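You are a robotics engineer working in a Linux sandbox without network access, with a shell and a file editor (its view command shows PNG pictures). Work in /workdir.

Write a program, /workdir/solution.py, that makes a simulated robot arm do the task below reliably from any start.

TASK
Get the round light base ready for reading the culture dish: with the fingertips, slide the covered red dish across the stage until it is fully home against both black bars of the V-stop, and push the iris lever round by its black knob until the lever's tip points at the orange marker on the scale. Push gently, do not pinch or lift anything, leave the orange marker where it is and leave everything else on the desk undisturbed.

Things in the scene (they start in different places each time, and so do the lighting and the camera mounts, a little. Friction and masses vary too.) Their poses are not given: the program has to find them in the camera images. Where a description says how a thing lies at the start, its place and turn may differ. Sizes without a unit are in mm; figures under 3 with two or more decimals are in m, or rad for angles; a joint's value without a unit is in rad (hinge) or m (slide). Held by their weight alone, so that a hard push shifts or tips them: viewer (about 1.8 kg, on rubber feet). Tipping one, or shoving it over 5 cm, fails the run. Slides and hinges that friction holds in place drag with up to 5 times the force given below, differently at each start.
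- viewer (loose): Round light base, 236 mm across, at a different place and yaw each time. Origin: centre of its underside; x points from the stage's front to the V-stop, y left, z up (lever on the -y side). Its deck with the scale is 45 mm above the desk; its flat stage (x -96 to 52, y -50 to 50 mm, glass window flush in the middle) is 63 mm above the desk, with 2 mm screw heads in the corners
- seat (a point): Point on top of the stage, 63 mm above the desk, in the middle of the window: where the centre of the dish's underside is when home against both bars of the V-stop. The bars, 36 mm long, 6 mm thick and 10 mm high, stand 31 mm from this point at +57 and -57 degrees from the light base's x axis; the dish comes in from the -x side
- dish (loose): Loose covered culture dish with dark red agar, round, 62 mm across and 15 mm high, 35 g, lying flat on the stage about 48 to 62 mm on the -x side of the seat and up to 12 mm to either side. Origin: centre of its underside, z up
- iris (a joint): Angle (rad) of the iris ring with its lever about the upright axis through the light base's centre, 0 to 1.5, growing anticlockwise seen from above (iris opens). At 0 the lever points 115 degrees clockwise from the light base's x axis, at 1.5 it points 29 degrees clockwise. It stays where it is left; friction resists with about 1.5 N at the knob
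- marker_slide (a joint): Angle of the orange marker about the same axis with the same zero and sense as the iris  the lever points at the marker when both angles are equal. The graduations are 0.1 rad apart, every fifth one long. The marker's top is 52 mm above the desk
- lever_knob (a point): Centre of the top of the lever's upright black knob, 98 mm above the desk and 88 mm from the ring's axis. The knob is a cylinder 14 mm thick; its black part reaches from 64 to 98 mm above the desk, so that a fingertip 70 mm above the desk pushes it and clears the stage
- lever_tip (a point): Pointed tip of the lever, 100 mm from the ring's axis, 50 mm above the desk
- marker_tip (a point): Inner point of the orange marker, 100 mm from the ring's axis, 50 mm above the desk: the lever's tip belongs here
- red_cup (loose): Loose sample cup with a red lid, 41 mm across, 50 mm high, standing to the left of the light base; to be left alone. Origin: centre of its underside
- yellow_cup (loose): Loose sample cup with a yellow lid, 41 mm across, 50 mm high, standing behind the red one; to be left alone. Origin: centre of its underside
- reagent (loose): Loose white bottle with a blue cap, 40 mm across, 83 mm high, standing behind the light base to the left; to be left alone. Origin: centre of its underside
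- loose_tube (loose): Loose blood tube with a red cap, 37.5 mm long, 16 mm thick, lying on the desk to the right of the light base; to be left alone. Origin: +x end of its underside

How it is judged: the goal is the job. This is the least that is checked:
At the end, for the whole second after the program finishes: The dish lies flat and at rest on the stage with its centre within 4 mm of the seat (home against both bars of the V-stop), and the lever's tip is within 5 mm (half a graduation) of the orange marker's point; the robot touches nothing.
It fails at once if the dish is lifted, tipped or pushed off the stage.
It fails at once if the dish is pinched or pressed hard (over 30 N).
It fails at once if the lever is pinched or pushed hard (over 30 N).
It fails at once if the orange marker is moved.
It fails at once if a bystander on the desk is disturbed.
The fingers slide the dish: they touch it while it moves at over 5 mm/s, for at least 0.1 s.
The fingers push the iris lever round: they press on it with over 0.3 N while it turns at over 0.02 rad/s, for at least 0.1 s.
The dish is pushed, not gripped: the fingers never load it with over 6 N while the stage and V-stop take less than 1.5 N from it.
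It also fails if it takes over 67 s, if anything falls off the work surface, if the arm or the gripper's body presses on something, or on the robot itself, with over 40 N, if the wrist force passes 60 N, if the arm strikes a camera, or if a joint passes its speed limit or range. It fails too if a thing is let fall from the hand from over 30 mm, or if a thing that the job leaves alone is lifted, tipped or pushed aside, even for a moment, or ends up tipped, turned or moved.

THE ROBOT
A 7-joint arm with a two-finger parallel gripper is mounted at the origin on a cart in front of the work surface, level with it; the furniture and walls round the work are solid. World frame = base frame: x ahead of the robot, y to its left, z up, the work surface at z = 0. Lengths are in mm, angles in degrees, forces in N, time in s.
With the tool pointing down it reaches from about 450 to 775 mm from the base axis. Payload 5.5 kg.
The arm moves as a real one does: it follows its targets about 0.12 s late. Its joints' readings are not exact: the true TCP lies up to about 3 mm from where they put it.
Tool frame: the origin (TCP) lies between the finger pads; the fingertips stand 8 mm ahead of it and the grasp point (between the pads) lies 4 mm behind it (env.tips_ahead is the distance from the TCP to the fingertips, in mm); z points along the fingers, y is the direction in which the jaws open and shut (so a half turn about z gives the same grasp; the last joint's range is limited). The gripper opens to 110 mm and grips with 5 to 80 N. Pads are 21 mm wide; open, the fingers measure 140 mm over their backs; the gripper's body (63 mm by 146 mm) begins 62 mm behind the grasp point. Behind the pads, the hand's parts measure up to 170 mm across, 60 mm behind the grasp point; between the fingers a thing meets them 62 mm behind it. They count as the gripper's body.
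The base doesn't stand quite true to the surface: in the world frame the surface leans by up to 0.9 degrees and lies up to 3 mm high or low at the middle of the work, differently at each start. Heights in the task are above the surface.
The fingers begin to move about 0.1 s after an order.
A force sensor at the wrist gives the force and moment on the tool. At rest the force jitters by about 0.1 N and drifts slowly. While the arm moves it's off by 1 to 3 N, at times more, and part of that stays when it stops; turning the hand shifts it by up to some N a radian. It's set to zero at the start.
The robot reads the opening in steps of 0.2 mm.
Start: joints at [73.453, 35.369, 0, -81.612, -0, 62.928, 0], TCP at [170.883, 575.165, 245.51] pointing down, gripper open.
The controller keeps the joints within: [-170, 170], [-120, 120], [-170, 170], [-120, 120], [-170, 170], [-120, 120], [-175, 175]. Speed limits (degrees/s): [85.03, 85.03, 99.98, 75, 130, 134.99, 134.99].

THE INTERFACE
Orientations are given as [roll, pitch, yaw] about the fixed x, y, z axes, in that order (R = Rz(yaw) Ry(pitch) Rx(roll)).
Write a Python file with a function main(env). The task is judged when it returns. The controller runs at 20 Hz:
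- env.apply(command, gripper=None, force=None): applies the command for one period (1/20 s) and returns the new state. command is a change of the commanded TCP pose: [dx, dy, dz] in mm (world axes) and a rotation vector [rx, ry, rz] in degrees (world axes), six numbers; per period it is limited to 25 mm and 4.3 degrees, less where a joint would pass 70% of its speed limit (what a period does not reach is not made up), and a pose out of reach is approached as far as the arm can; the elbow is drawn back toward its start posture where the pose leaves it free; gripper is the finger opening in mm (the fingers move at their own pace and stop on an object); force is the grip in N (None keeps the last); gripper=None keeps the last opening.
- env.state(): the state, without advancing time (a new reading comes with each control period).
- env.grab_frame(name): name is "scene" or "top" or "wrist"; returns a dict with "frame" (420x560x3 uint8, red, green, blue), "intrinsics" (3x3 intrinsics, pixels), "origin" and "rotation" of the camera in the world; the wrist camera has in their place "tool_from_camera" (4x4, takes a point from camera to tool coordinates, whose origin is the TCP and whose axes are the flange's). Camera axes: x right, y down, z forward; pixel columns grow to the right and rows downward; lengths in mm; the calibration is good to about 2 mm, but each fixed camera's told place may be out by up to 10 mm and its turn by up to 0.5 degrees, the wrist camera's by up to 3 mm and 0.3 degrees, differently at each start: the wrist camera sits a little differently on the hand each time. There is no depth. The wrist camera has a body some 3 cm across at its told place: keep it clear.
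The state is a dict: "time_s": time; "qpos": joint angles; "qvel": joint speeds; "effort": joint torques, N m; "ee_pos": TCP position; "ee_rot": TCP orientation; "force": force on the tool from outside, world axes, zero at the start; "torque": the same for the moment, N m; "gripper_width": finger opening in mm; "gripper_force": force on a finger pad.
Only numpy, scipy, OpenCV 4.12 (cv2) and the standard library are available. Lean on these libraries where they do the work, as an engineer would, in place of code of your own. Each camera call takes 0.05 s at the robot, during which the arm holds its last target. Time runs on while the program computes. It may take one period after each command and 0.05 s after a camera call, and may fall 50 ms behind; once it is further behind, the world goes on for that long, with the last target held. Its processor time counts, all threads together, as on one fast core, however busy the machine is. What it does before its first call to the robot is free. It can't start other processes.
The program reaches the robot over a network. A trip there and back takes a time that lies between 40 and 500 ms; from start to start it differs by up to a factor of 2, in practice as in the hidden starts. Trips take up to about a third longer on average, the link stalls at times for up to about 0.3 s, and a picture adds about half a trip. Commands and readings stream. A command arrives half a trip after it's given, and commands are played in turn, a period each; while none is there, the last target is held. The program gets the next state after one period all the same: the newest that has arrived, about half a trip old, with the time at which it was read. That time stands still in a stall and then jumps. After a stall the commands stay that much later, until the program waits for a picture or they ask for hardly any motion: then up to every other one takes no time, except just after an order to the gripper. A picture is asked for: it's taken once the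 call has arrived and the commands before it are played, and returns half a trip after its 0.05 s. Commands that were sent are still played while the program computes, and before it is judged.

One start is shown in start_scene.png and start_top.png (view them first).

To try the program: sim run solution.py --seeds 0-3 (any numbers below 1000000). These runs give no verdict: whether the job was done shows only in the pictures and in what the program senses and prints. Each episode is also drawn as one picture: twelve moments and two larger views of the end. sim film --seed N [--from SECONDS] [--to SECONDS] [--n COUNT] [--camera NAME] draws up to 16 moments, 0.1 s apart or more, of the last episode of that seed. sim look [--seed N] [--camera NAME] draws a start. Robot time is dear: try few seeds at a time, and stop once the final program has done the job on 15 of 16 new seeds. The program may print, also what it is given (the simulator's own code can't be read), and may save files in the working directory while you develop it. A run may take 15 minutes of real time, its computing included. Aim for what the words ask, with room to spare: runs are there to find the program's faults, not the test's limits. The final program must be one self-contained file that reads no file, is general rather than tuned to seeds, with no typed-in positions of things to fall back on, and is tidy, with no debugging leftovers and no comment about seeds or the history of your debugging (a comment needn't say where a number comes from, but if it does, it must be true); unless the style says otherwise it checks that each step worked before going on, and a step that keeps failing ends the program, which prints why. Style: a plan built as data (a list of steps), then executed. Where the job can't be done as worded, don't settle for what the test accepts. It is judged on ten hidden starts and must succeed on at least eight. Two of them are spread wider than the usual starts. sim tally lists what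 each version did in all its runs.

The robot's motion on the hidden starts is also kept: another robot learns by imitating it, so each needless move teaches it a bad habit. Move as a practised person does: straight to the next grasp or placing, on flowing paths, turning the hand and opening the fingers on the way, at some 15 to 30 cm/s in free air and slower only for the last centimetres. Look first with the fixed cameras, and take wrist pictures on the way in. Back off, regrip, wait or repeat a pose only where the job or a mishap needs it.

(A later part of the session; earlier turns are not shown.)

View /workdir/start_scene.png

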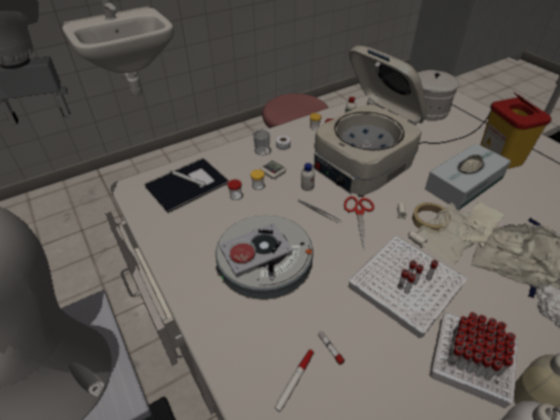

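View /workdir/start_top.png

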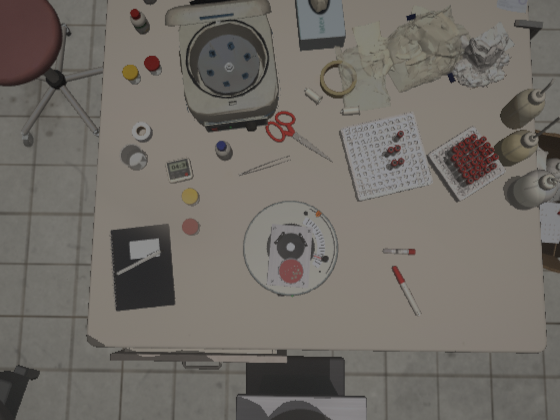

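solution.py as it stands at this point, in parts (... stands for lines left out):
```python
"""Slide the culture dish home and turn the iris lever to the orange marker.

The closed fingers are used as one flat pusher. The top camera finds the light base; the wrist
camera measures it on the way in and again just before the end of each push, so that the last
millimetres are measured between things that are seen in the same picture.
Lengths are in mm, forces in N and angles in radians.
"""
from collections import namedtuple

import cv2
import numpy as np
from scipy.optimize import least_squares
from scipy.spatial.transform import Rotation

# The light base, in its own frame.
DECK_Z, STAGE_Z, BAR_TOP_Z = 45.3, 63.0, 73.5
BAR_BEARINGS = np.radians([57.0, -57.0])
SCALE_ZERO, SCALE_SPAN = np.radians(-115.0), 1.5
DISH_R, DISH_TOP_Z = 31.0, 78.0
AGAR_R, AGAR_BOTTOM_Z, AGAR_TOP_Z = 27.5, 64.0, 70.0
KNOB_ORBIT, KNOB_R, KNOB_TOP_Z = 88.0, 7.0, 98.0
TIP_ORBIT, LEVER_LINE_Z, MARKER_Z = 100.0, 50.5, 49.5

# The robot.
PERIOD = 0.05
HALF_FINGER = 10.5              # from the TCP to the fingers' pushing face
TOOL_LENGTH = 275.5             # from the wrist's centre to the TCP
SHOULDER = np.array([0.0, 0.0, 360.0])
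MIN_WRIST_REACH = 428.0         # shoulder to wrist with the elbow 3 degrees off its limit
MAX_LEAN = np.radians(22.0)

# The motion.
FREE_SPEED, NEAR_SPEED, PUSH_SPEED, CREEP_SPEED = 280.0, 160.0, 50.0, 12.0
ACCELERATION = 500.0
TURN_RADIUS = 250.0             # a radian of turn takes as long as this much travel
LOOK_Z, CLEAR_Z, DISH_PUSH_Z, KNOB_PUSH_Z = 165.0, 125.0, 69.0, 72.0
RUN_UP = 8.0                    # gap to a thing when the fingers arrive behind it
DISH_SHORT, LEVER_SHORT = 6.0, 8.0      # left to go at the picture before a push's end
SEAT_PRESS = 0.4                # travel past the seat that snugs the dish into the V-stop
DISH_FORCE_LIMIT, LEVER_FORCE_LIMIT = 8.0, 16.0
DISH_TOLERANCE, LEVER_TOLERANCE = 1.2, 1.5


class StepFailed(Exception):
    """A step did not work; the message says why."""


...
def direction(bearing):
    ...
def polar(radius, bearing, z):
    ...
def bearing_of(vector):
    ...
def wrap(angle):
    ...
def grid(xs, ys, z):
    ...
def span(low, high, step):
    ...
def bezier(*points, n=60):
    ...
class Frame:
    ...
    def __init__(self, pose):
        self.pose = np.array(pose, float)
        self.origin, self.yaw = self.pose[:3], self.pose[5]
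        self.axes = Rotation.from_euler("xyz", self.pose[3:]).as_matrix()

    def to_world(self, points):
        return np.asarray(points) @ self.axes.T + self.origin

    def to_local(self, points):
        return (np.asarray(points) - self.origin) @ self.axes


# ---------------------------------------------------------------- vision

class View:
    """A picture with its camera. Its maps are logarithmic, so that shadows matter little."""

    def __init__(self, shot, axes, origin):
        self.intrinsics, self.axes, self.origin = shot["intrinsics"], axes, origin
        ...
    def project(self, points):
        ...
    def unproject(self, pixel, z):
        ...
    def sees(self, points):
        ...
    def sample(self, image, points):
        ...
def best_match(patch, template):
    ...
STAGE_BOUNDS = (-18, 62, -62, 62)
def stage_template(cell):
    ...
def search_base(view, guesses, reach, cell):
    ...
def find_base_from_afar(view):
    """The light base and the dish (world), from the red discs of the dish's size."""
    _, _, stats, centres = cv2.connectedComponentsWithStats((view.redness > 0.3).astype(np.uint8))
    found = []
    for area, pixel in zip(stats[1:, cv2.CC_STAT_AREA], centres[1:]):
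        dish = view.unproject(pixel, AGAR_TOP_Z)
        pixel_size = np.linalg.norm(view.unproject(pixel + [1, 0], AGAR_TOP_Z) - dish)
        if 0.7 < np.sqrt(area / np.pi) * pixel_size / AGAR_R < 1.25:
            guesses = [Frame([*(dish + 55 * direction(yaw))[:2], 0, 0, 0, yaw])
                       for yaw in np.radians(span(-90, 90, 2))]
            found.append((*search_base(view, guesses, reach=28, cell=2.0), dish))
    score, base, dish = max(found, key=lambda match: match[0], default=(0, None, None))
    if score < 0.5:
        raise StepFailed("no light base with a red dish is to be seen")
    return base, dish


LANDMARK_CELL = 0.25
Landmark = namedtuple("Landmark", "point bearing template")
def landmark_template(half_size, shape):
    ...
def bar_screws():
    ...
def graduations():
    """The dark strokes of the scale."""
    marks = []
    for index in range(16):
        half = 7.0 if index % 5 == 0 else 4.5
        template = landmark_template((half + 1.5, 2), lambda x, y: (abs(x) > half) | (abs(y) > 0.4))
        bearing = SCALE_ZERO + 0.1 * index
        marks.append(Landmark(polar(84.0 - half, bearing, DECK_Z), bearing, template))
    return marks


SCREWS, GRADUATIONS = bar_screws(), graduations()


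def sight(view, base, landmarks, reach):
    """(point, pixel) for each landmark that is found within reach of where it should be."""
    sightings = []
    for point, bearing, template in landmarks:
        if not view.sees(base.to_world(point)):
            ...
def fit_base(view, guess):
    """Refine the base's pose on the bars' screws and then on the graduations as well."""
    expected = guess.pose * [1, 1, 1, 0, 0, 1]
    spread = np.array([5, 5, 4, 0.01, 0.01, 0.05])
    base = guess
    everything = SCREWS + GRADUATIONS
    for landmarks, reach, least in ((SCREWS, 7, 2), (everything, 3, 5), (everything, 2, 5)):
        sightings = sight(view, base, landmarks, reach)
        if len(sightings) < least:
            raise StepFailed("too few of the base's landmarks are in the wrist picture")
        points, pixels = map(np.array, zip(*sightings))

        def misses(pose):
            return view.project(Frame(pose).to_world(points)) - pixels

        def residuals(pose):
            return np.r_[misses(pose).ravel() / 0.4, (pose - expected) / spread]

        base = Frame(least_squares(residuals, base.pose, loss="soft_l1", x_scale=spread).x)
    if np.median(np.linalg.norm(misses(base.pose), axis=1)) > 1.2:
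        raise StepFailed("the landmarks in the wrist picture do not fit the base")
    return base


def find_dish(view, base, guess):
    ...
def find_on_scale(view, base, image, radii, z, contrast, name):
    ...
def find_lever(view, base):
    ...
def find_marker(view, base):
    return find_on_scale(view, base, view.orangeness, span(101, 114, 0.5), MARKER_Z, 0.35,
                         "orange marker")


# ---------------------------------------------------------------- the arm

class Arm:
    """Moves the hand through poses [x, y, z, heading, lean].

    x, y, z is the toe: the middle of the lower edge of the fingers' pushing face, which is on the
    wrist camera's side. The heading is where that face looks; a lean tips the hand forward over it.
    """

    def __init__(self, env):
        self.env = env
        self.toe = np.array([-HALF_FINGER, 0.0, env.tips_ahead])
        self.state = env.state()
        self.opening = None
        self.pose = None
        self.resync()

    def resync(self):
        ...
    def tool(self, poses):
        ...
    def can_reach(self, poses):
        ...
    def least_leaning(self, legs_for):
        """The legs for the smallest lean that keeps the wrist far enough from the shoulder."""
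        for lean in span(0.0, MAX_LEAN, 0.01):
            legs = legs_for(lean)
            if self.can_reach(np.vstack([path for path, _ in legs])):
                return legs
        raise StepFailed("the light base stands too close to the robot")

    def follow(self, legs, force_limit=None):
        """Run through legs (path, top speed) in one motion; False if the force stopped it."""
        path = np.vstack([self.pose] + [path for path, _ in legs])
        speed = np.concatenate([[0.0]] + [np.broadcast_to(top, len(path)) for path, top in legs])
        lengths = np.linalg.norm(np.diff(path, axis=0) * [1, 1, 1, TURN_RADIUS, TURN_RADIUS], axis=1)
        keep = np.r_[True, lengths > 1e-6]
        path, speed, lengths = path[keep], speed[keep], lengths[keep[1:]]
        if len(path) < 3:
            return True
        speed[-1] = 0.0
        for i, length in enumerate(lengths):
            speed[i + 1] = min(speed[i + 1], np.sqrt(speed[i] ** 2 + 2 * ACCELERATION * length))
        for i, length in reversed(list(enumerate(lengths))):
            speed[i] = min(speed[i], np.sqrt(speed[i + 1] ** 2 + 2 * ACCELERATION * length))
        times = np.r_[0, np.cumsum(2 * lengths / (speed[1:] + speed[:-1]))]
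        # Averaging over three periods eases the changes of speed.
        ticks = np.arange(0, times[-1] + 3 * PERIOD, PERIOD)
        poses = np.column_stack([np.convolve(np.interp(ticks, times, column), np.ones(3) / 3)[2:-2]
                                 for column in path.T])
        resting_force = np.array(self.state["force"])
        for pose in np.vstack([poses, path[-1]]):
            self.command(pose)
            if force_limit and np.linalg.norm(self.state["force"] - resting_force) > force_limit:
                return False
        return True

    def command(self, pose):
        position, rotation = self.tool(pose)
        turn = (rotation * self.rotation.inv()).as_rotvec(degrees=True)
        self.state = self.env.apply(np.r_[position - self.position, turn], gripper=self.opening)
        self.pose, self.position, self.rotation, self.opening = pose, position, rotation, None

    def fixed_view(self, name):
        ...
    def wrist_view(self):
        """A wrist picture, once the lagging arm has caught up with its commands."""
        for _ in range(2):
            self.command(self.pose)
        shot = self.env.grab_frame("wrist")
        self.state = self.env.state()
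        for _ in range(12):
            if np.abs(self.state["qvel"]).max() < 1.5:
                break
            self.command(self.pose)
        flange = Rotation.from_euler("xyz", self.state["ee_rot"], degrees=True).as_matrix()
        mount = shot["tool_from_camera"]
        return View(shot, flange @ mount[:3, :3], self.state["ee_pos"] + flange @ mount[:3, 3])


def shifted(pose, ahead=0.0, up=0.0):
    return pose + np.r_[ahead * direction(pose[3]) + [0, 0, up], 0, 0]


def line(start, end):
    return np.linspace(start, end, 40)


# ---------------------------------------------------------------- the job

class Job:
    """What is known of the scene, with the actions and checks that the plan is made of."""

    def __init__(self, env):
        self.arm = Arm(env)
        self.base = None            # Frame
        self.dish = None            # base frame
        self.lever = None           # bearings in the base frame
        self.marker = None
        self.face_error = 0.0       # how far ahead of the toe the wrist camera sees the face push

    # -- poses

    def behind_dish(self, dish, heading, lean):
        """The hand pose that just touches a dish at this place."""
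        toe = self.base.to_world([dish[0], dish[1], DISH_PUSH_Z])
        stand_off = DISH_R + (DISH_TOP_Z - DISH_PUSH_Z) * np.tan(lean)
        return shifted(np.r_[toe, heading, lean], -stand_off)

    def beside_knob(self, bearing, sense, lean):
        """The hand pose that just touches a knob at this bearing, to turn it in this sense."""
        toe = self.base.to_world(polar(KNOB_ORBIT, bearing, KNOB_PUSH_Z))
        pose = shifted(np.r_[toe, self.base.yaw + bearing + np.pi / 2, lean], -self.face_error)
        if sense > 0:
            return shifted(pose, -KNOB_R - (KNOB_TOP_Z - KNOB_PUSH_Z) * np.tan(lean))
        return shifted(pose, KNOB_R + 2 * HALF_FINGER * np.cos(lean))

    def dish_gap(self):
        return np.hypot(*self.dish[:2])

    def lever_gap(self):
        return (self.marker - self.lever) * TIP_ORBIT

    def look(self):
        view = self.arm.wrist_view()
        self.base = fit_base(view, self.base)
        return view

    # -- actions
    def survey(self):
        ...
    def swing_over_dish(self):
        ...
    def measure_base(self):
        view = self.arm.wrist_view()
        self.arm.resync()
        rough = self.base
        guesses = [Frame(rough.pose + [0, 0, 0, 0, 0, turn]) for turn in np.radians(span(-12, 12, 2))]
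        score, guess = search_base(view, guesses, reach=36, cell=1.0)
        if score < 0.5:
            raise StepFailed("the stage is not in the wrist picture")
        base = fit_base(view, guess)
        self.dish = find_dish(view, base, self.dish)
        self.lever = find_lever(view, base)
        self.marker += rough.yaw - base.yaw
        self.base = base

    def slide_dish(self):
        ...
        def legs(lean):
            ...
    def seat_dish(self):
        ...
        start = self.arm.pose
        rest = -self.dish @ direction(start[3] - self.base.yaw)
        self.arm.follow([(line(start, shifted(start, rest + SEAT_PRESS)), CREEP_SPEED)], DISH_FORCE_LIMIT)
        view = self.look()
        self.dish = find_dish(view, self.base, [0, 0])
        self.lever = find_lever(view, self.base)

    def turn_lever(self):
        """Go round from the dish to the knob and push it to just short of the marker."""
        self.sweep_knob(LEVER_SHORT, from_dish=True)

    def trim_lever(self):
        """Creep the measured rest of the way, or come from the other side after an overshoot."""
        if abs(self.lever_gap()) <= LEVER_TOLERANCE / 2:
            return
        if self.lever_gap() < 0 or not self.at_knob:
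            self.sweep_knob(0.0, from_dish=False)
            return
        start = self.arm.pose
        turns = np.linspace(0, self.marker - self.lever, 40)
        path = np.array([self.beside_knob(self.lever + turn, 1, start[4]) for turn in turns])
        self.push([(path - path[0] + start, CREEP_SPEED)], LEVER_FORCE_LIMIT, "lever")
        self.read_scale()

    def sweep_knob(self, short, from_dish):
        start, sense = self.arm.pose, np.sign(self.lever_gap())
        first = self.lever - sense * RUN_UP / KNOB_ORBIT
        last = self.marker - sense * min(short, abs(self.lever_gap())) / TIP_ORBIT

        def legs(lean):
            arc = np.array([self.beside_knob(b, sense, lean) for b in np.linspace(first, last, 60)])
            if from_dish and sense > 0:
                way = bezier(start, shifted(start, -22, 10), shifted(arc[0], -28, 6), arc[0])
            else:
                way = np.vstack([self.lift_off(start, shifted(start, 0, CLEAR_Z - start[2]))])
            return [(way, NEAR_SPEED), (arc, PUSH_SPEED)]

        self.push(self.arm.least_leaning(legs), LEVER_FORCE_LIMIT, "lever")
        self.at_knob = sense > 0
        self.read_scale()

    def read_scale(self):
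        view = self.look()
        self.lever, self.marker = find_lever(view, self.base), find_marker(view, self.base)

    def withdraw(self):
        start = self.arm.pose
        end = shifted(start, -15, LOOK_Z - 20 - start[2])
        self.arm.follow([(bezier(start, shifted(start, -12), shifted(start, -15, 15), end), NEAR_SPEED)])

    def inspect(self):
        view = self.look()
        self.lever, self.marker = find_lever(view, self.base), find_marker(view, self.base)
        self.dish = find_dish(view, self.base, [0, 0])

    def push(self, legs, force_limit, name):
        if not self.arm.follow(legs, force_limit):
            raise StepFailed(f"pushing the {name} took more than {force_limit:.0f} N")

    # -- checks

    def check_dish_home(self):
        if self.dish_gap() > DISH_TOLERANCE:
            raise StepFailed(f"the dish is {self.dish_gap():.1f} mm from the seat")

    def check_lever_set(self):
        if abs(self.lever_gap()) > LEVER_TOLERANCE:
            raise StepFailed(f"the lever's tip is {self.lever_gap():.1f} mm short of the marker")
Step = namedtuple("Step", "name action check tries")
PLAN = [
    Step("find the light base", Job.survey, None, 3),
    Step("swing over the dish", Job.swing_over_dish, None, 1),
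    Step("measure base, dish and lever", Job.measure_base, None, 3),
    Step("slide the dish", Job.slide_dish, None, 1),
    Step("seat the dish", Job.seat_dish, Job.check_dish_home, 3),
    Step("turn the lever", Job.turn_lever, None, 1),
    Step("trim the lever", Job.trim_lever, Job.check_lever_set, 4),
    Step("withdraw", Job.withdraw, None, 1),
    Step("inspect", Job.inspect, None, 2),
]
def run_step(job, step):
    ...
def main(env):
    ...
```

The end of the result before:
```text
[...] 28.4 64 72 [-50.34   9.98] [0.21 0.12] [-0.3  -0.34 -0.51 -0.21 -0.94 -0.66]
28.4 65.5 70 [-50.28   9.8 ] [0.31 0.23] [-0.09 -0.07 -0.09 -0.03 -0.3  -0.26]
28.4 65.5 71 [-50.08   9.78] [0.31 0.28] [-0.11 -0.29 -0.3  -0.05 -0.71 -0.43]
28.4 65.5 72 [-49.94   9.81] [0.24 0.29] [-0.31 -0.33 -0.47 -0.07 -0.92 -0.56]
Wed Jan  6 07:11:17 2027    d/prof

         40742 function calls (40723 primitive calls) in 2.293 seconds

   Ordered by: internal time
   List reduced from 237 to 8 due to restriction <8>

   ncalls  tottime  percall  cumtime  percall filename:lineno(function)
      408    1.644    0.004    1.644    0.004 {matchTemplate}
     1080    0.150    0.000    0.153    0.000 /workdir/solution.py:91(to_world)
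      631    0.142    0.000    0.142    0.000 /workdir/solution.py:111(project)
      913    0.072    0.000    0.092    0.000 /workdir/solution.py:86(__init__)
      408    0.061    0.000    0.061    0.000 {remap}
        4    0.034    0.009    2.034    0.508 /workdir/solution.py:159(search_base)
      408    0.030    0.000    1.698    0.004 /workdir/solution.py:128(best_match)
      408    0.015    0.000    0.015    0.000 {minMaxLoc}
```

```bash
cd /workdir; python - <<'E'
s=open('solution.py').read()
def rep(a,b):
    global s
    assert s.count(a)==1,a
    s=s.replace(a,b)
rep("45.3, 63.0, 73.5","45.3, 63.0, 73.0")
rep("27.5, 64.0, 70.0","28.4, 65.0, 69.5")
rep("100.0, 50.5, 49.5","100.0, 53.2, 49.0")
rep("polar(84.0 - half","polar(83.85 - half")
rep('''                       for yaw in np.radians(span(-90, 90, 2))]''','''                       for yaw in np.radians(span(-60, 60, 20))]''')
rep('''    if score < 0.5:
        raise StepFailed("no light base with a red dish is to be seen")
    return base, dish
''','''    if base is not None:
        score, base = search_base(view, base.turned(span(-30, 30, 3)), reach=8, cell=2.0)
    if score < 0.55:
        raise StepFailed("no light base with a red dish is to be seen")
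    return base, dish
''')
rep('''    def to_local(self, points):
        return (np.asarray(points) - self.origin) @ self.axes
''','''    def to_local(self, points):
        return (np.asarray(points) - self.origin) @ self.axes

    def turned(self, degrees):
        return [Frame(self.pose + [0, 0, 0, 0, 0, turn]) for turn in np.radians(degrees)]
''')
rep('''        guesses = [Frame(rough.pose + [0, 0, 0, 0, 0, turn]) for turn in np.radians(span(-12, 12, 2))]
        score, guess = search_base(view, guesses, reach=36, cell=1.0)
''','''        score, guess = search_base(view, rough.turned(span(-9, 9, 3)), reach=40, cell=2.0)
''')
rep('''from scipy.spatial.transform import Rotation
''','''from scipy.spatial.transform import Rotation

cv2.setNumThreads(1)
''')
a=s.index("    def turn_lever(self):"); b=s.index("    def push(self, legs")
s=s[:a]+'''    def turn_lever(self):
        """Go round from the dish to the knob and push it to just short of the marker."""
        self.sweep_knob(LEVER_SHORT)

    def trim_lever(self):
        """Creep the measured rest of the way, or come at the knob afresh after an overshoot."""
        gap = self.lever_gap()
        if gap > LEVER_TOLERANCE / 4 and self.touching == "knob":
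            start = self.arm.pose
            path = self.knob_arc(self.lever, self.marker, 1, start[4])
            self.push([(path - path[0] + start, CREEP_SPEED)], LEVER_FORCE_LIMIT, "knob")
            self.read_scale()
        elif abs(gap) > LEVER_TOLERANCE:
            self.sweep_knob(0.0)

    def sweep_knob(self, short):
        """Push the knob until the lever's tip has this far to go, then read the scale."""
        sense = 1 if self.lever_gap() >= 0 else -1
        if sense < 0:
            self.withdraw()
        start = self.arm.pose
        first = self.lever - sense * RUN_UP / KNOB_ORBIT
        last = self.marker - sense * min(short, abs(self.lever_gap())) / TIP_ORBIT

        def legs(lean):
            arc = self.knob_arc(first, last, sense, lean)
            if self.touching == "dish":
                way = bezier(start, shifted(start, -22, 10), shifted(arc[0], -28, 6), arc[0])
                return [(way, NEAR_SPEED), (arc, PUSH_SPEED)]
            above = shifted(arc[0], -8 * sense, CLEAR_Z - KNOB_PUSH_Z)
            down = bezier(above, shifted(above, 0, -30), shifted(arc[0], -8 * sense), arc[0])
            return [(line(start, above), NEAR_SPEED), (down, PUSH_SPEED), (arc, PUSH_SPEED)]

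        self.push(self.arm.least_leaning(legs), LEVER_FORCE_LIMIT, "knob")
        if sense < 0:
            self.withdraw(away=1)       # the fingers hide the lever from this side
        self.read_scale()

    def read_scale(self):
        view = self.look()
        self.lever, self.marker = find_lever(view, self.base), find_marker(view, self.base)
        return view

    def withdraw(self, away=-1):
        """Leave whatever the fingers touch and rise clear of the knob."""
        if self.touching:
            start = self.arm.pose
            end = shifted(start, 12 * away, self.base.origin[2] + CLEAR_Z - start[2])
            path = bezier(start, shifted(start, 12 * away), shifted(start, 12 * away, 15), end)
            self.arm.follow([(path, NEAR_SPEED)])
            self.touching = None

    def inspect(self):
        self.dish = find_dish(self.read_scale(), self.base, [0, 0])

'''+s[b:]
rep('''        if not self.arm.follow(legs, force_limit):
''','''        self.touching = name
        if not self.arm.follow(legs, force_limit):
''')
a=s.index("    def beside_knob"); b=s.index("    def dish_gap")
s=s[:a]+'''    def knob_arc(self, first, last, sense, lean):
        """Hand poses that touch the knob from one bearing to another, to turn it in this sense.

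        The pushing face turns it anticlockwise, the face opposite clockwise.
        """
        if sense > 0:
            ahead = -KNOB_R - (KNOB_TOP_Z - KNOB_PUSH_Z) * np.tan(lean)
        else:
            ahead = KNOB_R + 2 * HALF_FINGER * np.cos(lean)
        bearings = np.linspace(first, last, 60)
        headings = self.base.yaw + bearings + np.pi / 2
        knobs = self.base.to_world(polar(KNOB_ORBIT, bearings, KNOB_PUSH_Z))
        toes = knobs + (ahead - self.face_error) * direction(headings)
        return np.column_stack([toes, headings, np.full(len(toes), lean)])

'''+s[b:]
rep('''sees the face push
''','''sees the face push
        self.touching = None        # what the fingers stand against
''')
rep("LOOK_Z, CLEAR_Z, DISH_PUSH_Z, KNOB_PUSH_Z = 165.0, 125.0","LOOK_Z, CLEAR_Z, DISH_PUSH_Z, KNOB_PUSH_Z = 165.0, 140.0")
rep("LEVER_TOLERANCE = 1.2, 1.5","LEVER_TOLERANCE = 1.2, 2.0")
open('solution.py','w').write(s)
E
cat > devtail.py <<'E'

_main=main
def main(env):
    import pickle,os
    np.set_printoptions(precision=2,suppress=True,linewidth=170)
    L={'st':[],'pics':[],'marks':[]}
    class W:
        tips_ahead=env.tips_ahead
        def state(s): return env.state()
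        def apply(s,c,**k):
            r=env.apply(c,**k); L['st'].append((c,r)); return r
        def grab_frame(s,n):
            f=env.grab_frame(n); L['pics'].append((n,f,env.state())); return f
    global run_step
    rs=run_step
    def run_step(job,step):
        ok=rs(job,step); s=job.arm.state; L['marks'].append((step.name,len(L['st']),job.base and job.base.pose,job.arm.pose))
        if job.base: print('%-14s t=%.1f'%(step.name[:14],env.state()['time_s']),job.base.pose[:3],np.degrees(job.base.pose[3:]),'dish',job.dish[:2],'lev %.3f mk %.3f'%((job.lever or 0)-SCALE_ZERO,job.marker-SCALE_ZERO),'fe %.1f lean %.1f'%(job.face_error,np.degrees(job.arm.pose[4])),'F',s['force'],'err',s['ee_pos']-job.arm.position)
        return ok
    try: _main(W())
    finally:
        k=len([x for x in os.listdir('d') if x.startswith('r')]); pickle.dump(L,open(f'd/r{k}.pkl','wb')); print('log',k)
E
python off.py | cut -c1-110; cat solution.py devtail.py > dev.py; sim run dev.py --seeds 0
```

```text
0 [506.4  -69.21] -20.0 [-52.12   9.42  69.5 ] 1.36 0.9 0.43
1 [557.1   34.59] 20.0 [-58.45  -0.39  69.5 ] 0.8 0.89 0.37
2 [565.67  12.31] -14.0 [-52.04   5.59  69.5 ] 1.19 0.94 0.24
3 [574.94  74.93] 3.0 [-58.62  -3.18  69.5 ] 0.89 0.87 0.27
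5 [481.07 171.66] -14.0 [-53.13  -1.78  69.5 ] 1.1 0.87 0.32
6 [535.23  29.7 ] -6.0 [-59.    -2.14  69.5 ] 1.38 0.95 0.19
7 [504.5   30.55] -6.0 [-46.82   4.06  69.5 ] 0.87 0.91 0.18
8 [553.87  70.95] -11.0 [-59.76   6.93  69.5 ] 1.1 0.88 0.36
9 [486.27 115.78] 14.0 [-48.92  -1.04  69.5 ] 1.07 0.95 0.24
10 [528.52  45.76] 11.0 [-50.64   9.56  69.5 ] 1.06 0.96 0.19
11 [531.43 -37.69] -14.0 [-53.86 -11.46  69.5 ] 1.4 0.93 0.31
12 [483.62   3.07] -20.0 [-59.35   9.25  69.5 ] 1.18 0.8 0.27
13 [560.69 191.22] -14.0 [-54.67  -6.31  69.5 ] 1.31 0.88 0.2
14 [584.89 151.26] -9.0 [-61.61   9.15  69.5 ] 1.4 0.84 0.28
15 [486.62  77.5 ] 17.0 [-54.51   1.71  69.5 ] 1.12 0.91 0.36
16 [485.75  59.41] -17.0 [-54.18  -7.08  69.5 ] 1.37 0.93 0.23
17 [515.99 -58.33] -6.0 [-52.41 -12.42  69.5 ] 1.28 0.95 0.24
18 [530.45 132.3 ] -3.0 [-61.03  -0.69  69.5 ] 0.79 0.87 0.36
19 [503.31 166.89] -17.0 [-48.1    2.03  69.5 ] 0.89 0.92 0.23
20 [530.85 159.56] -17.0 [-56.45   6.02  69.5 ] 1.36 0.95 0.25
21 [551.11 115.94] 0.0 [-55.54 -13.78  69.5 ] 1.11 0.76 0.48
22 [505.34  19.32] -17.0 [-50.7   11.08  69.5 ] 1.19 0.85 0.24
23 [560.11  73.47] 6.0 [-54.27  11.48  69.5 ] 1.13 0.96 0.22
24 [552.42  35.64] -17.0 [-50.83   8.48  69.5 ] 1.08 0.86 0.37
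25 [493.02  92.32] 0.0 [-53.67   1.09  69.5 ] 1.3 0.9 0.34
26 [573.5   53.98] -6.0 [-61.68  -7.56  69.5 ] 0.94 0.95 0.24
27 [571.22 124.35] 9.0 [-48.65   1.46  69.5 ] 0.9 0.93 0.2
28 [525.27 150.26] -9.0 [-46.71   6.18  69.5 ] 1.38 0.95 0.25
-0.992845169648952
0.8116376399993896 [502.51 -70.88   0.     0.     0.    -0.35]
a [501.43 -69.89   2.87] [  0.47   0.08 -19.79] 16 [0.29 0.14 0.26 0.18 0.16 0.06 0.11 0.64 0.03 0.03 0.34 0.0
     [-51.04   9.91  63.  ]
     -1.7126313135903248
     the orange marker is not to be seen
b [501.23 -69.74   2.42] [  0.42   0.1  -19.76] 15 [0.21 0.26 0.22 0.16 0.18 0.03 0.1  1.99 0.08 0.3  0.17 0.0
     [-51.07   9.87  63.  ]
     -1.7127346099427874
     the orange marker is not to be seen
c [501.17 -69.67   3.06] [  0.59   0.11 -19.77] 14 [0.26 0.3  0.07 0.07 0.14 0.06 0.01 3.34 0.08 1.85 0.07 0.0
     [-50.98   9.84  63.  ]
     -1.7124434546083482
     the orange marker is not to be seen
d [501.94 -69.58   3.99] [  0.89   0.02 -19.7 ] 18 [0.09 0.17 0.19 0.13 0.05 0.15 0.21 0.06 0.08 0.03 0.08 0.0
     [-50.41   9.85  63.  ]
     -1.7120879421191149
     -0.9939811728754111
e [501.47 -69.5    4.15] [  0.57   0.12 -19.62] 16 [0.32 0.4  0.43 0.74 0.15 0.17 0.2  0.22 0.12 0.54 0.03 0.1
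     [-50.31   9.83  63.  ]
     -1.7118314821707947
     -0.9903688636641312
f [502.34 -70.18   4.88] [  0.99   0.22 -19.61] 11 [0.05 0.21 0.13 0.46 0.04 0.01 0.14 0.04 0.06 0.06 0.09] 0.
     [-50.1    9.67  63.  ]
     the lever's red line is not to be seen
     -0.9870652153314425
seed 0: ran (21.26 s, 0.53 s of it while the program computed)
  peaks (forces smoothed over 0.04 s; joint_speed as a share of its limit): {'wrist_N': 3.09, 'joint_speed': 0.25}
  printed:
    find the light t=0.3 [506.4  -69.21   0.  ] [  0.   0. -20.] dish [-52.12   9.42] lev 2.007 mk 1.363 fe 0.0 lean -0.1 F [0.12 0.05 0.03] err [-0.   -0.01 -0.01]
    swing over the t=4.1 [506.4  -69.21   0.  ] [  0.   0. -20.] dish [-52.12   9.42] lev 2.007 mk 1.363 fe 0.0 lean 0.0 F [ 2.78 -6.83 -0.49] err [1.39 4.4  0.53]
    measure base,  t=4.6 [501.41 -68.82   3.08] [  0.54   0.09 -19.68] dish [-50.87   9.93] lev 0.294 mk 1.358 fe 0.0 lean 0.0 F [ 2.92 -5.54 -0.29] err [0. 0. 0.]
    slide the dish t=7.3 [501.13 -68.78   4.33] [  1.06   0.13 -19.67] dish [-7.75  1.23] lev 0.294 mk 1.358 fe -1.9 lean 4.0 F [ 2.49 -5.62 -0.09] err [-0.02  0.01 -0.01]
    seat the dish  t=8.5 [501.31 -68.71   4.47] [  1.11   0.07 -19.76] dish [ 0.2  -0.07] lev 0.295 mk 1.358 fe -1.9 lean 4.0 F [ 1.96 -4.7   0.27] err [-0.09  0.09 -0.02]
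    turn the lever t=15.7 [502.48 -70.22   5.02] [  1.21   0.38 -19.77] dish [ 0.2  -0.07] lev 1.267 mk 1.361 fe -1.9 lean 0.0 F [ 2.53 -4.62 -0.44] err [-0.04 -0.19 -0.01]
    trim the lever t=18.6 [503.45 -70.23   6.13] [  1.49   0.54 -19.89] dish [ 0.2  -0.07] lev 1.361 mk 1.359 fe -1.9 lean 0.0 F [ 2.41 -4.07 -0.68] err [-0.02 -0.19 -0.01]
    withdraw       t=19.5 [503.45 -70.23   6.13] [  1.49   0.54 -19.89] dish [ 0.2  -0.07] lev 1.361 mk 1.359 fe -1.9 lean 0.0 F [ 2.57 -1.64  1.18] err [ 0.17 -0.04 -6.17]
    inspect        t=19.9 [503.07 -70.56   5.45] [  1.04   0.16 -19.86] dish [ 0.3  -0.09] lev 1.366 mk 1.363 fe -1.9 lean 0.0 F [ 2.51 -1.11  0.  ] err [ 0.01  0.   -0.02]
    Done: dish 0.3 mm from the seat, lever -0.3 mm from the marker.
    log 0
seed 0 drawn, picture: /workdir/pics/film_3_0.png
1 run
```

View /workdir/pics/film_3_0.png

```bash
cd /workdir; cat > show.py <<'E'
import pickle,cv2,numpy as np,sys
rows=[]
for k in sys.argv[1:]:
    L=pickle.load(open(f'd/r{k}.pkl','rb')); ims=[f['frame'] for n,f,s in L['pics'] if n=='wrist']
    ims=(ims+[ims[0]*0]*6)[:6]
    t=np.array([s['time_s'] for c,s in L['st']]); F=np.array([s['force'] for c,s in L['st']]); P=np.array([s['ee_pos'] for c,s in L['st']]); C=np.array([c for c,s in L['st']])
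    pl=np.full((300,1680,3),255,np.uint8); X=np.arange(len(t))*1680/len(t)
    for y,col in ((F[:,0]*12,(255,0,0)),(F[:,1]*12,(0,160,0)),(F[:,2]*12,(0,0,255)),(np.linalg.norm(C[:,:3],axis=1)*10-150,(0,0,0))): cv2.polylines(pl,[np.c_[X,149-y].astype(np.int32)],0,col)
    for m in L['marks']: x=int(m[1]*1680/len(t)); cv2.line(pl,(x,0),(x,300),(180,180,180))
    rows+=[np.hstack(ims[:3]),np.hstack(ims[3:]),pl]
cv2.imwrite('d/v.png',np.vstack(rows)[...,::-1])
E
python show.py 0
```

View /workdir/d/v.png

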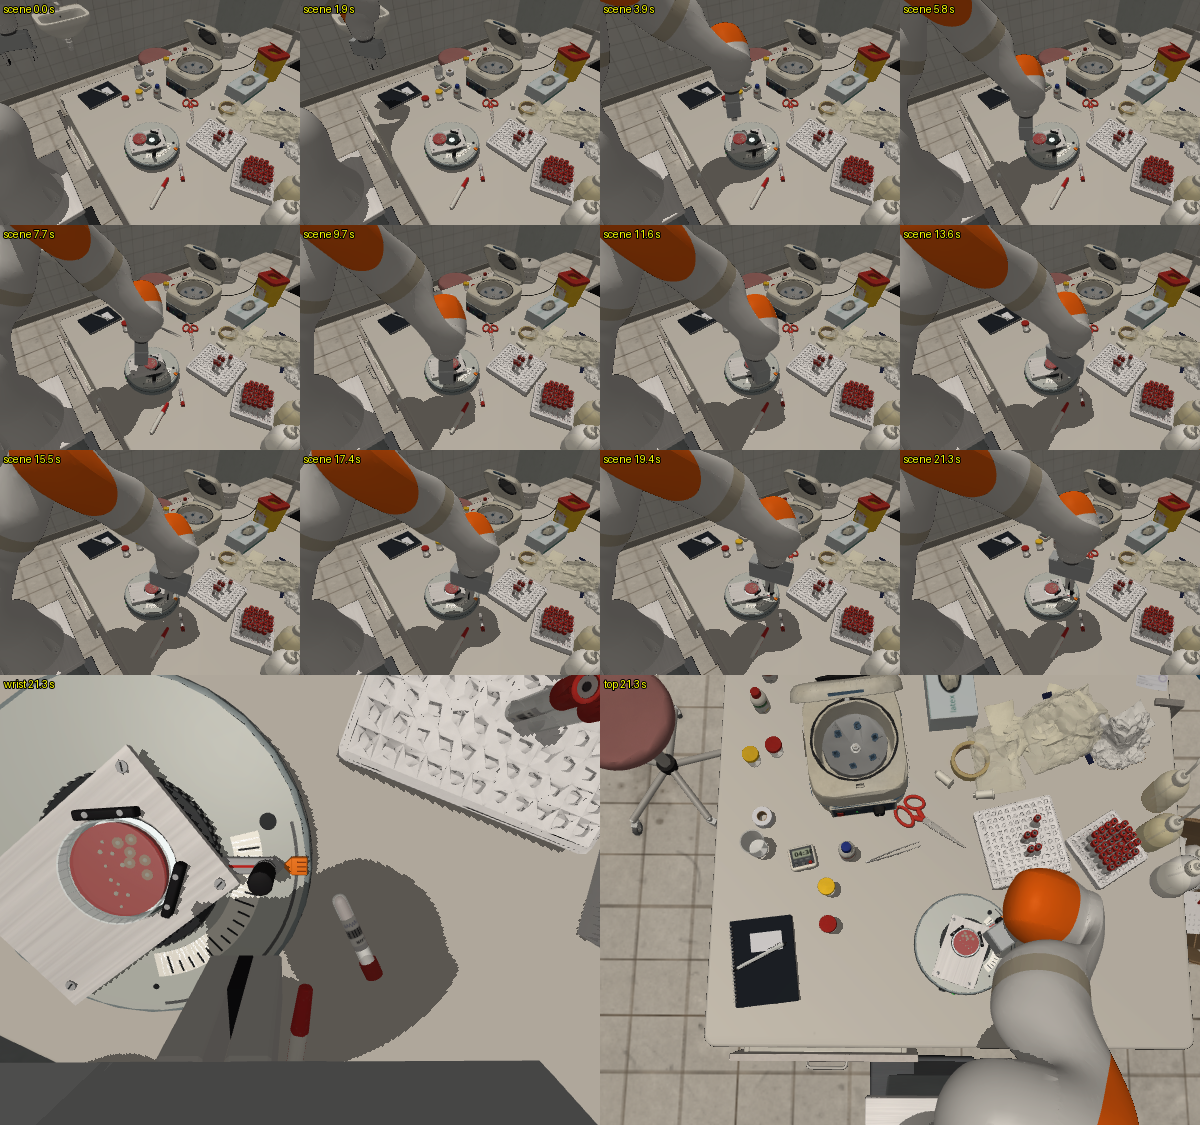

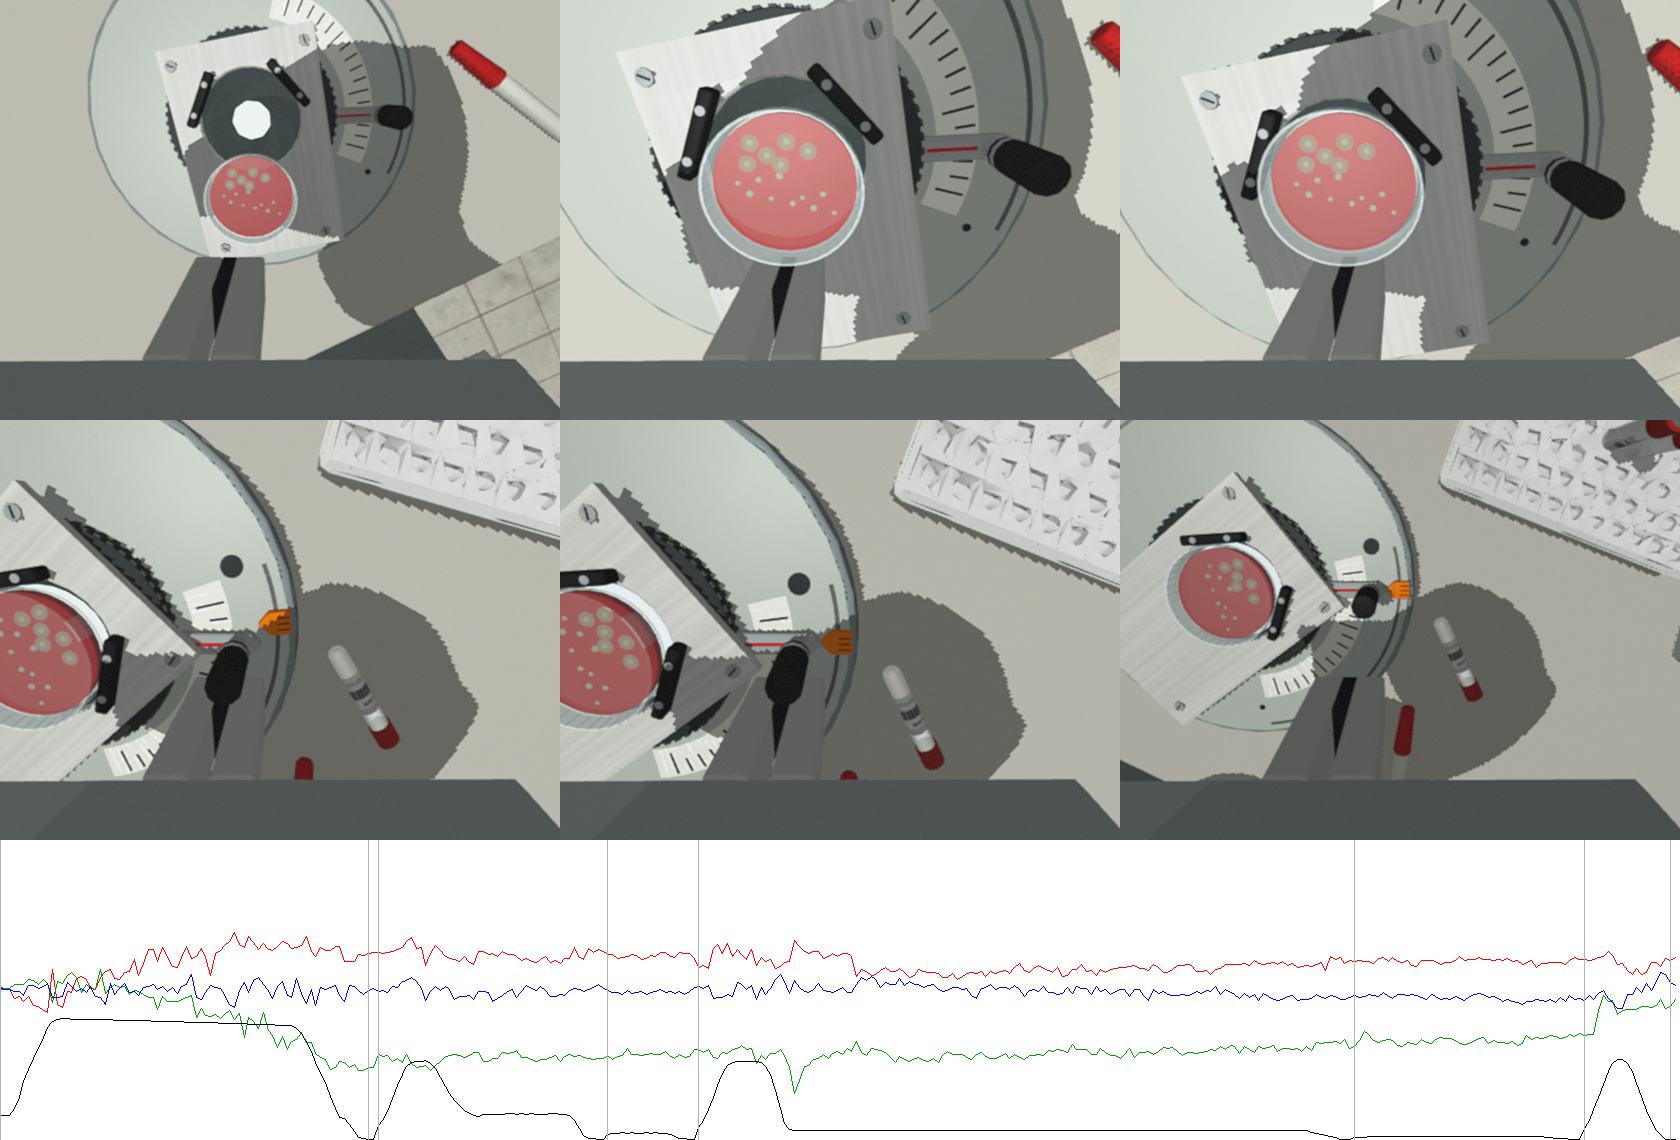

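```bash
cd /workdir; cat > dot.py <<'E'
import pickle,numpy as np
from solution import *
L=pickle.load(open('d/r0.pkl','rb')); b=Frame(L['marks'][4][2])
for n,f,s in L['pics'][4:]:
    R=Rotation.from_euler('xyz',s['ee_rot'],degrees=True).as_matrix(); T=f['tool_from_camera']
    v=View(f,R@T[:3,:3],s['ee_pos']+R@T[:3,3]); bb=fit_base(v,b)
    g=grid(span(80,100,.2),span(-41,-21,.2),DECK_Z); p=v.sample(v.brightness,bb.to_world(g)); m=p<(p.min()+np.percentile(p,70))/2
    c=g[m].mean(0); print(np.hypot(*c[:2]),np.degrees(bearing_of(c)),np.sqrt(m.sum()*.04/np.pi),len(sight(v,bb,SCREWS,2)),len(sight(v,bb,GRADUATIONS,2)),np.abs(s['qvel']).max())
E
python dot.py
python - <<'E'
s=open('solution.py').read()
def rep(a,b):
    global s
    assert s.count(a)==1,a
    s=s.replace(a,b)
a=s.index("    def follow(self"); b=s.index("    def command(self")
s=s[:a]+'''    def follow(self, legs, force_limit=np.inf):
        """Run through legs (path, top speed) in one motion; a lasting excess of force stops it."""
        resting_force, excesses = np.array(self.state["force"]), 0
        for pose in timed(self.pose, legs):
            self.command(pose)
            too_hard = np.linalg.norm(self.state["force"] - resting_force) > force_limit
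            excesses = excesses + 1 if too_hard else 0
            if excesses == 3:
                raise StepFailed(f"the fingers met more than {force_limit:.0f} N")

'''+s[b:]
a=s.index("def shifted("); b=s.index("# ---------------------------------------------------------------- the job")
s=s[:a]+s[b:]
rep('''class Arm:
''','''def shifted(pose, ahead=0.0, up=0.0):
    return pose + np.r_[ahead * direction(pose[3]) + [0, 0, up], 0, 0]


def line(start, end):
    return np.linspace(start, end, 40)


def timed(start, legs):
    """One pose per control period along legs (path, top speed of the toe), from rest to rest."""
    path = np.vstack([start] + [path for path, _ in legs])
    tops = np.concatenate([np.broadcast_to(top, len(path)) for path, top in legs])
    steps = np.diff(path, axis=0) * [1, 1, 1, TURN_RADIUS, TURN_RADIUS]
    moves = np.linalg.norm(steps, axis=1) > 1e-6
    path, steps, tops = path[np.r_[True, moves]], steps[moves], tops[moves]
    if len(steps) < 2:
        return path[-1:]
    lengths, travels = np.linalg.norm(steps, axis=1), np.linalg.norm(steps[:, :3], axis=1)
    speed = np.r_[0.0, np.minimum(tops * lengths / (travels + 1e-9), FREE_SPEED)[:-1], 0.0]
    for i, length in enumerate(lengths):
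        speed[i + 1] = min(speed[i + 1], np.sqrt(speed[i] ** 2 + 2 * ACCELERATION * length))
    for i, length in reversed(list(enumerate(lengths))):
        speed[i] = min(speed[i], np.sqrt(speed[i + 1] ** 2 + 2 * ACCELERATION * length))
    times = np.r_[0, np.cumsum(2 * lengths / (speed[1:] + speed[:-1]))]
    # Averaging over three periods eases the changes of speed.
    ticks = np.arange(-PERIOD, times[-1] + 3 * PERIOD, PERIOD)
    return np.column_stack([np.convolve(np.interp(ticks, times, column), np.ones(3) / 3, "valid")
                            for column in path.T])


class Arm:
''')
rep('''        self.pose = None
        self.resync()
''','''        self.resync()
''')
rep('''.max() < 1.5:''','''.max() < 0.6:''')
rep("DISH_FORCE_LIMIT, LEVER_FORCE_LIMIT = 8.0, 16.0","DISH_FORCE_LIMIT, LEVER_FORCE_LIMIT = 12.0, 20.0")
rep("SEAT_PRESS = 0.4 ","SEAT_PRESS = 0.6 ")
rep("PUSH_SPEED, CREEP_SPEED = 280.0, 160.0, 50.0, 12.0","PUSH_SPEED, CREEP_SPEED = 280.0, 170.0, 50.0, 15.0")
rep('''SCREWS, GRADUATIONS = bar_screws(), graduations()
''','''def open_dot():
    """The big dark dot beyond the scale's open end."""
    bearing = np.radians(-19.0)
    template = landmark_template((6, 6), lambda x, y: np.hypot(x, y) > 4.3)
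    return Landmark(polar(95.0, bearing, DECK_Z), bearing, template)


SCREWS = bar_screws()
LANDMARKS = SCREWS + graduations() + [open_dot()]
''')
rep('''    """Refine the base's pose on the bars' screws and then on the graduations as well."""''','''    """Refine the base's pose on the bars' screws and then on all landmarks."""''')
rep('''    everything = SCREWS + GRADUATIONS
    for landmarks, reach, least in ((SCREWS, 7, 2), (everything, 3, 5), (everything, 2, 5)):''','''    for landmarks, reach, least in ((SCREWS, 7, 1), (LANDMARKS, 3.5, 4), (LANDMARKS, 2, 4)):''')
a=s.index("    def look(self):")
s=s[:a]+'''    # -- looking

    def survey(self):
        view = self.arm.fixed_view("top")
        self.base, dish = find_base_from_afar(view)
        self.dish = self.base.to_local(dish)
        self.marker = find_marker(view, self.base)

    def measure_base(self):
        view = self.arm.wrist_view()
        self.arm.resync()
        score, guess = search_base(view, self.base.turned(span(-9, 9, 3)), reach=40, cell=2.0)
        if score < 0.5:
            raise StepFailed("the stage is not in the wrist picture")
        base = fit_base(view, guess)
        self.dish = find_dish(view, base, self.dish)
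        self.lever = find_lever(view, base)
        self.marker += self.base.yaw - base.yaw
        self.base = base

    def look(self):
        view = self.arm.wrist_view()
        self.base = fit_base(view, self.base)
        return view

    def measure_dish(self):
        """Find the dish that stands against the fingers."""
        view, pose = self.look(), self.arm.pose
        ahead = direction(pose[3])
        expected = pose[:3] + dish_stand_off(pose[4]) * ahead
        self.dish = find_dish(view, self.base, self.base.to_local(expected))
        self.face_error = (self.base.to_world([*self.dish[:2], DISH_PUSH_Z]) - expected) @ ahead

    def read_scale(self):
        view = self.look()
        self.lever, self.marker = find_lever(view, self.base), find_marker(view, self.base)
        return view

    def inspect(self):
        self.dish = find_dish(self.read_scale(), self.base, self.dish)

    # -- moving

    def swing_over_dish(self):
        """Swing round the robot's base to above the dish, shutting the fingers on the way."""
        toe = self.base.to_world([*self.dish[:2], LOOK_Z])
        start, end = self.arm.pose, np.r_[toe, self.base.yaw + bearing_of(-self.dish), 0.0]
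        while not self.arm.can_reach(shifted(end, -4.0)):
            end[:3] += 2.0 * direction(bearing_of(end))
        path = np.linspace(start, end, 80)
        radii = np.linspace(np.hypot(*start[:2]), np.hypot(*end[:2]), len(path))
        bearings = np.linspace(bearing_of(start), bearing_of(end), len(path))
        path[:, :2] = polar(radii, bearings, 0.0)[:, :2]
        self.arm.opening = 0.0
        self.arm.follow([(path, FREE_SPEED)])

    def slide_dish(self):
        """Come down behind the dish and slide it to just short of the seat."""
        start, heading = self.arm.pose, self.base.yaw + bearing_of(-self.dish)

        def legs(lean):
            touch = self.behind_dish(self.dish, heading, lean)
            ready = shifted(touch, -RUN_UP / 2)
            descent = bezier(start, shifted(touch, -RUN_UP - 6, 0.6 * (start[2] - touch[2])),
                             shifted(touch, -RUN_UP - 8), ready)
            slowing = np.interp(descent[:, 2] - touch[2], [5, 40], [PUSH_SPEED, NEAR_SPEED])
            end = shifted(self.behind_dish([0, 0], heading, lean), -DISH_SHORT)
            return [(descent, slowing), (line(ready, end), PUSH_SPEED)]

        self.push("dish", self.arm.least_leaning(legs), DISH_FORCE_LIMIT)

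    def seat_dish(self):
        """Creep the measured rest of the way into the V-stop."""
        start = self.arm.pose
        rest = self.base.axes @ [*-self.dish[:2], 0.0]
        end = shifted(start + np.r_[rest, 0, 0], SEAT_PRESS)
        self.push("dish", [(line(start, end), CREEP_SPEED)], DISH_FORCE_LIMIT)

    def turn_lever(self):
        """Go round to the knob and push it; anticlockwise the push stops just short of the marker."""
        if self.lever_gap() > -LEVER_TOLERANCE:
            sense, last = 1, max(self.marker - LEVER_SHORT / TIP_ORBIT, self.lever)
        else:
            sense, last = -1, self.marker
            self.withdraw()
        start, first = self.arm.pose, self.lever - sense * RUN_UP / KNOB_ORBIT

        def legs(lean):
            arc = self.knob_arc(first, last, sense, lean)
            if self.touching == "dish":
                way = bezier(start, shifted(start, -22, 10), shifted(arc[0], -28, 6), arc[0])
            else:
                aside = shifted(arc[0], -12 * sense)
                way = bezier(start, shifted(aside, 0, CLEAR_Z), aside, arc[0])
            slowing = np.interp(np.linalg.norm((way - arc[0])[:, :3], axis=1), [3, 30],
                                [PUSH_SPEED, NEAR_SPEED])
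            return [(way, slowing), (arc, PUSH_SPEED)]

        self.push("knob", self.arm.least_leaning(legs), LEVER_FORCE_LIMIT)
        if sense < 0:
            self.withdraw(away=1)       # from this side the fingers hide the lever

    def trim_lever(self):
        """Creep the measured rest of the way to the marker."""
        if self.touching == "knob" and self.lever_gap() > 0:
            start = self.arm.pose
            arc = self.knob_arc(self.lever, self.marker, 1, start[4])
            self.push("knob", [(arc - arc[0] + start, CREEP_SPEED)], LEVER_FORCE_LIMIT)

    def withdraw(self, away=-1):
        """Leave whatever the fingers stand against and rise clear of the knob."""
        if self.touching:
            start = self.arm.pose
            aside = shifted(start, 12 * away)
            end = shifted(aside, 0, self.base.origin[2] + CLEAR_Z - start[2])
            self.arm.follow([(bezier(start, aside, shifted(aside, 0, 15), end), NEAR_SPEED)])
            self.touching = None

    def push(self, thing, legs, force_limit):
        self.touching = thing
        self.arm.follow(legs, force_limit)

    # -- checking

    def check_dish_near(self):
        if self.dish_gap() > 2.5 * DISH_SHORT:
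            raise StepFailed(f"the dish stayed {self.dish_gap():.0f} mm from the seat")

    def check_dish_home(self):
        if self.dish_gap() > DISH_TOLERANCE:
            raise StepFailed(f"the dish is {self.dish_gap():.1f} mm from the seat")

    def check_dish_stayed(self):
        if self.dish_gap() > 2 * DISH_TOLERANCE:
            raise StepFailed(f"the dish has moved to {self.dish_gap():.1f} mm from the seat")

    def check_lever_set(self):
        if abs(self.lever_gap()) > LEVER_TOLERANCE:
            raise StepFailed(f"the lever's tip is {self.lever_gap():+.1f} mm from the marker")


# A step may be tried this many times; after a failure the plan resumes at back_to, or at the step.
Step = namedtuple("Step", "name action tries back_to", defaults=(1, None))

PLAN = [
    Step("find the light base", Job.survey, tries=3),
    Step("swing over the dish", Job.swing_over_dish),
    Step("measure base, dish and lever", Job.measure_base, tries=3),
    Step("slide the dish", Job.slide_dish),
    Step("measure the dish's way to go", Job.measure_dish, tries=3),
    Step("confirm the dish came along", Job.check_dish_near),
    Step("seat the dish", Job.seat_dish),
    Step("measure the seated dish", Job.measure_dish, tries=3),
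    Step("confirm the dish is home", Job.check_dish_home, tries=3, back_to="seat the dish"),
    Step("turn the lever", Job.turn_lever),
    Step("read the scale", Job.read_scale, tries=3),
    Step("trim the lever", Job.trim_lever),
    Step("withdraw", Job.withdraw),
    Step("inspect the result", Job.inspect, tries=3),
    Step("confirm the lever is set", Job.check_lever_set, tries=3, back_to="turn the lever"),
    Step("confirm the dish stayed home", Job.check_dish_stayed),
]


def main(env):
    job = Job(env)
    names = [step.name for step in PLAN]
    failures = Counter()
    index = 0
    while index < len(PLAN):
        step = PLAN[index]
        try:
            step.action(job)
            index += 1
        except StepFailed as failure:
            failures[step.name] += 1
            if failures[step.name] == step.tries:
                print(f"Giving up, could not {step.name}: {failure}.")
                job.withdraw()
                return
            print(f"Could not {step.name}: {failure}. Trying again.")
            index = names.index(step.back_to or step.name)
    print(f"Done: the dish is {job.dish_gap():.1f} mm from the seat, "
          f"the lever's tip {abs(job.lever_gap()):.1f} mm from the marker.")
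'''
rep("from collections import namedtuple","from collections import Counter, namedtuple")
rep('''        stand_off = DISH_R + (DISH_TOP_Z - DISH_PUSH_Z) * np.tan(lean)
        return shifted(np.r_[toe, heading, lean], -stand_off)''','''        return shifted(np.r_[toe, heading, lean], -dish_stand_off(lean))''')
rep('''class Job:
''','''def dish_stand_off(lean):
    """From the toe to the centre of a dish whose lid touches the leaning face."""
    return DISH_R + (DISH_TOP_Z - DISH_PUSH_Z) * np.tan(lean)


class Job:
''')
open('solution.py','w').write(s)
t=open('devtail.py').read()
a=t.index("    global run_step"); b=t.index("    try: _main")
t=t[:a]+'''    def wrapstep(step):
        def act(job):
            F0=job.arm.state['force']
            step.action(job); s=job.arm.state; L['marks'].append((step.name,len(L['st']),job.base.pose,job.arm.pose))
            if step.name.split()[0] in('find','measure','read','inspect'):
                e=direction(job.arm.pose[3]); dF=s['force']-L.get('F',s['force']); L['F']=s['force']
                print('%-12s t=%.1f'%(step.name[:12],env.state()['time_s']),job.base.pose[:3].round(1),np.degrees(job.base.pose[3:]).round(1),'dish',job.dish[:2],'lev %.3f mk %.3f'%((job.lever or 0)-SCALE_ZERO,job.marker-SCALE_ZERO),'fe %.1f lean %.0f'%(job.face_error,np.degrees(job.arm.pose[4])),'dF %.1f %.1f'%(dF@e,dF[2]),'err',s['ee_pos']-job.arm.position,'q4 %.0f'%min([r['qpos'][3] for c,r in L['st']]+[0]))
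        return step._replace(action=act)
    PLAN[:]=map(wrapstep,PLAN)
'''+t[b:]
open('devtail.py','w').write(t)
E
```

```text
93.29570061466485 -19.33611647771928 5.232078956954491 3 4 0.8667969084770851
92.67522105290467 -19.442513240768864 5.178264652576432 3 5 0.15640640921827803
93.09159057114543 -19.282406124084506 5.068922371940173 4 11 0.40456631009341193
```

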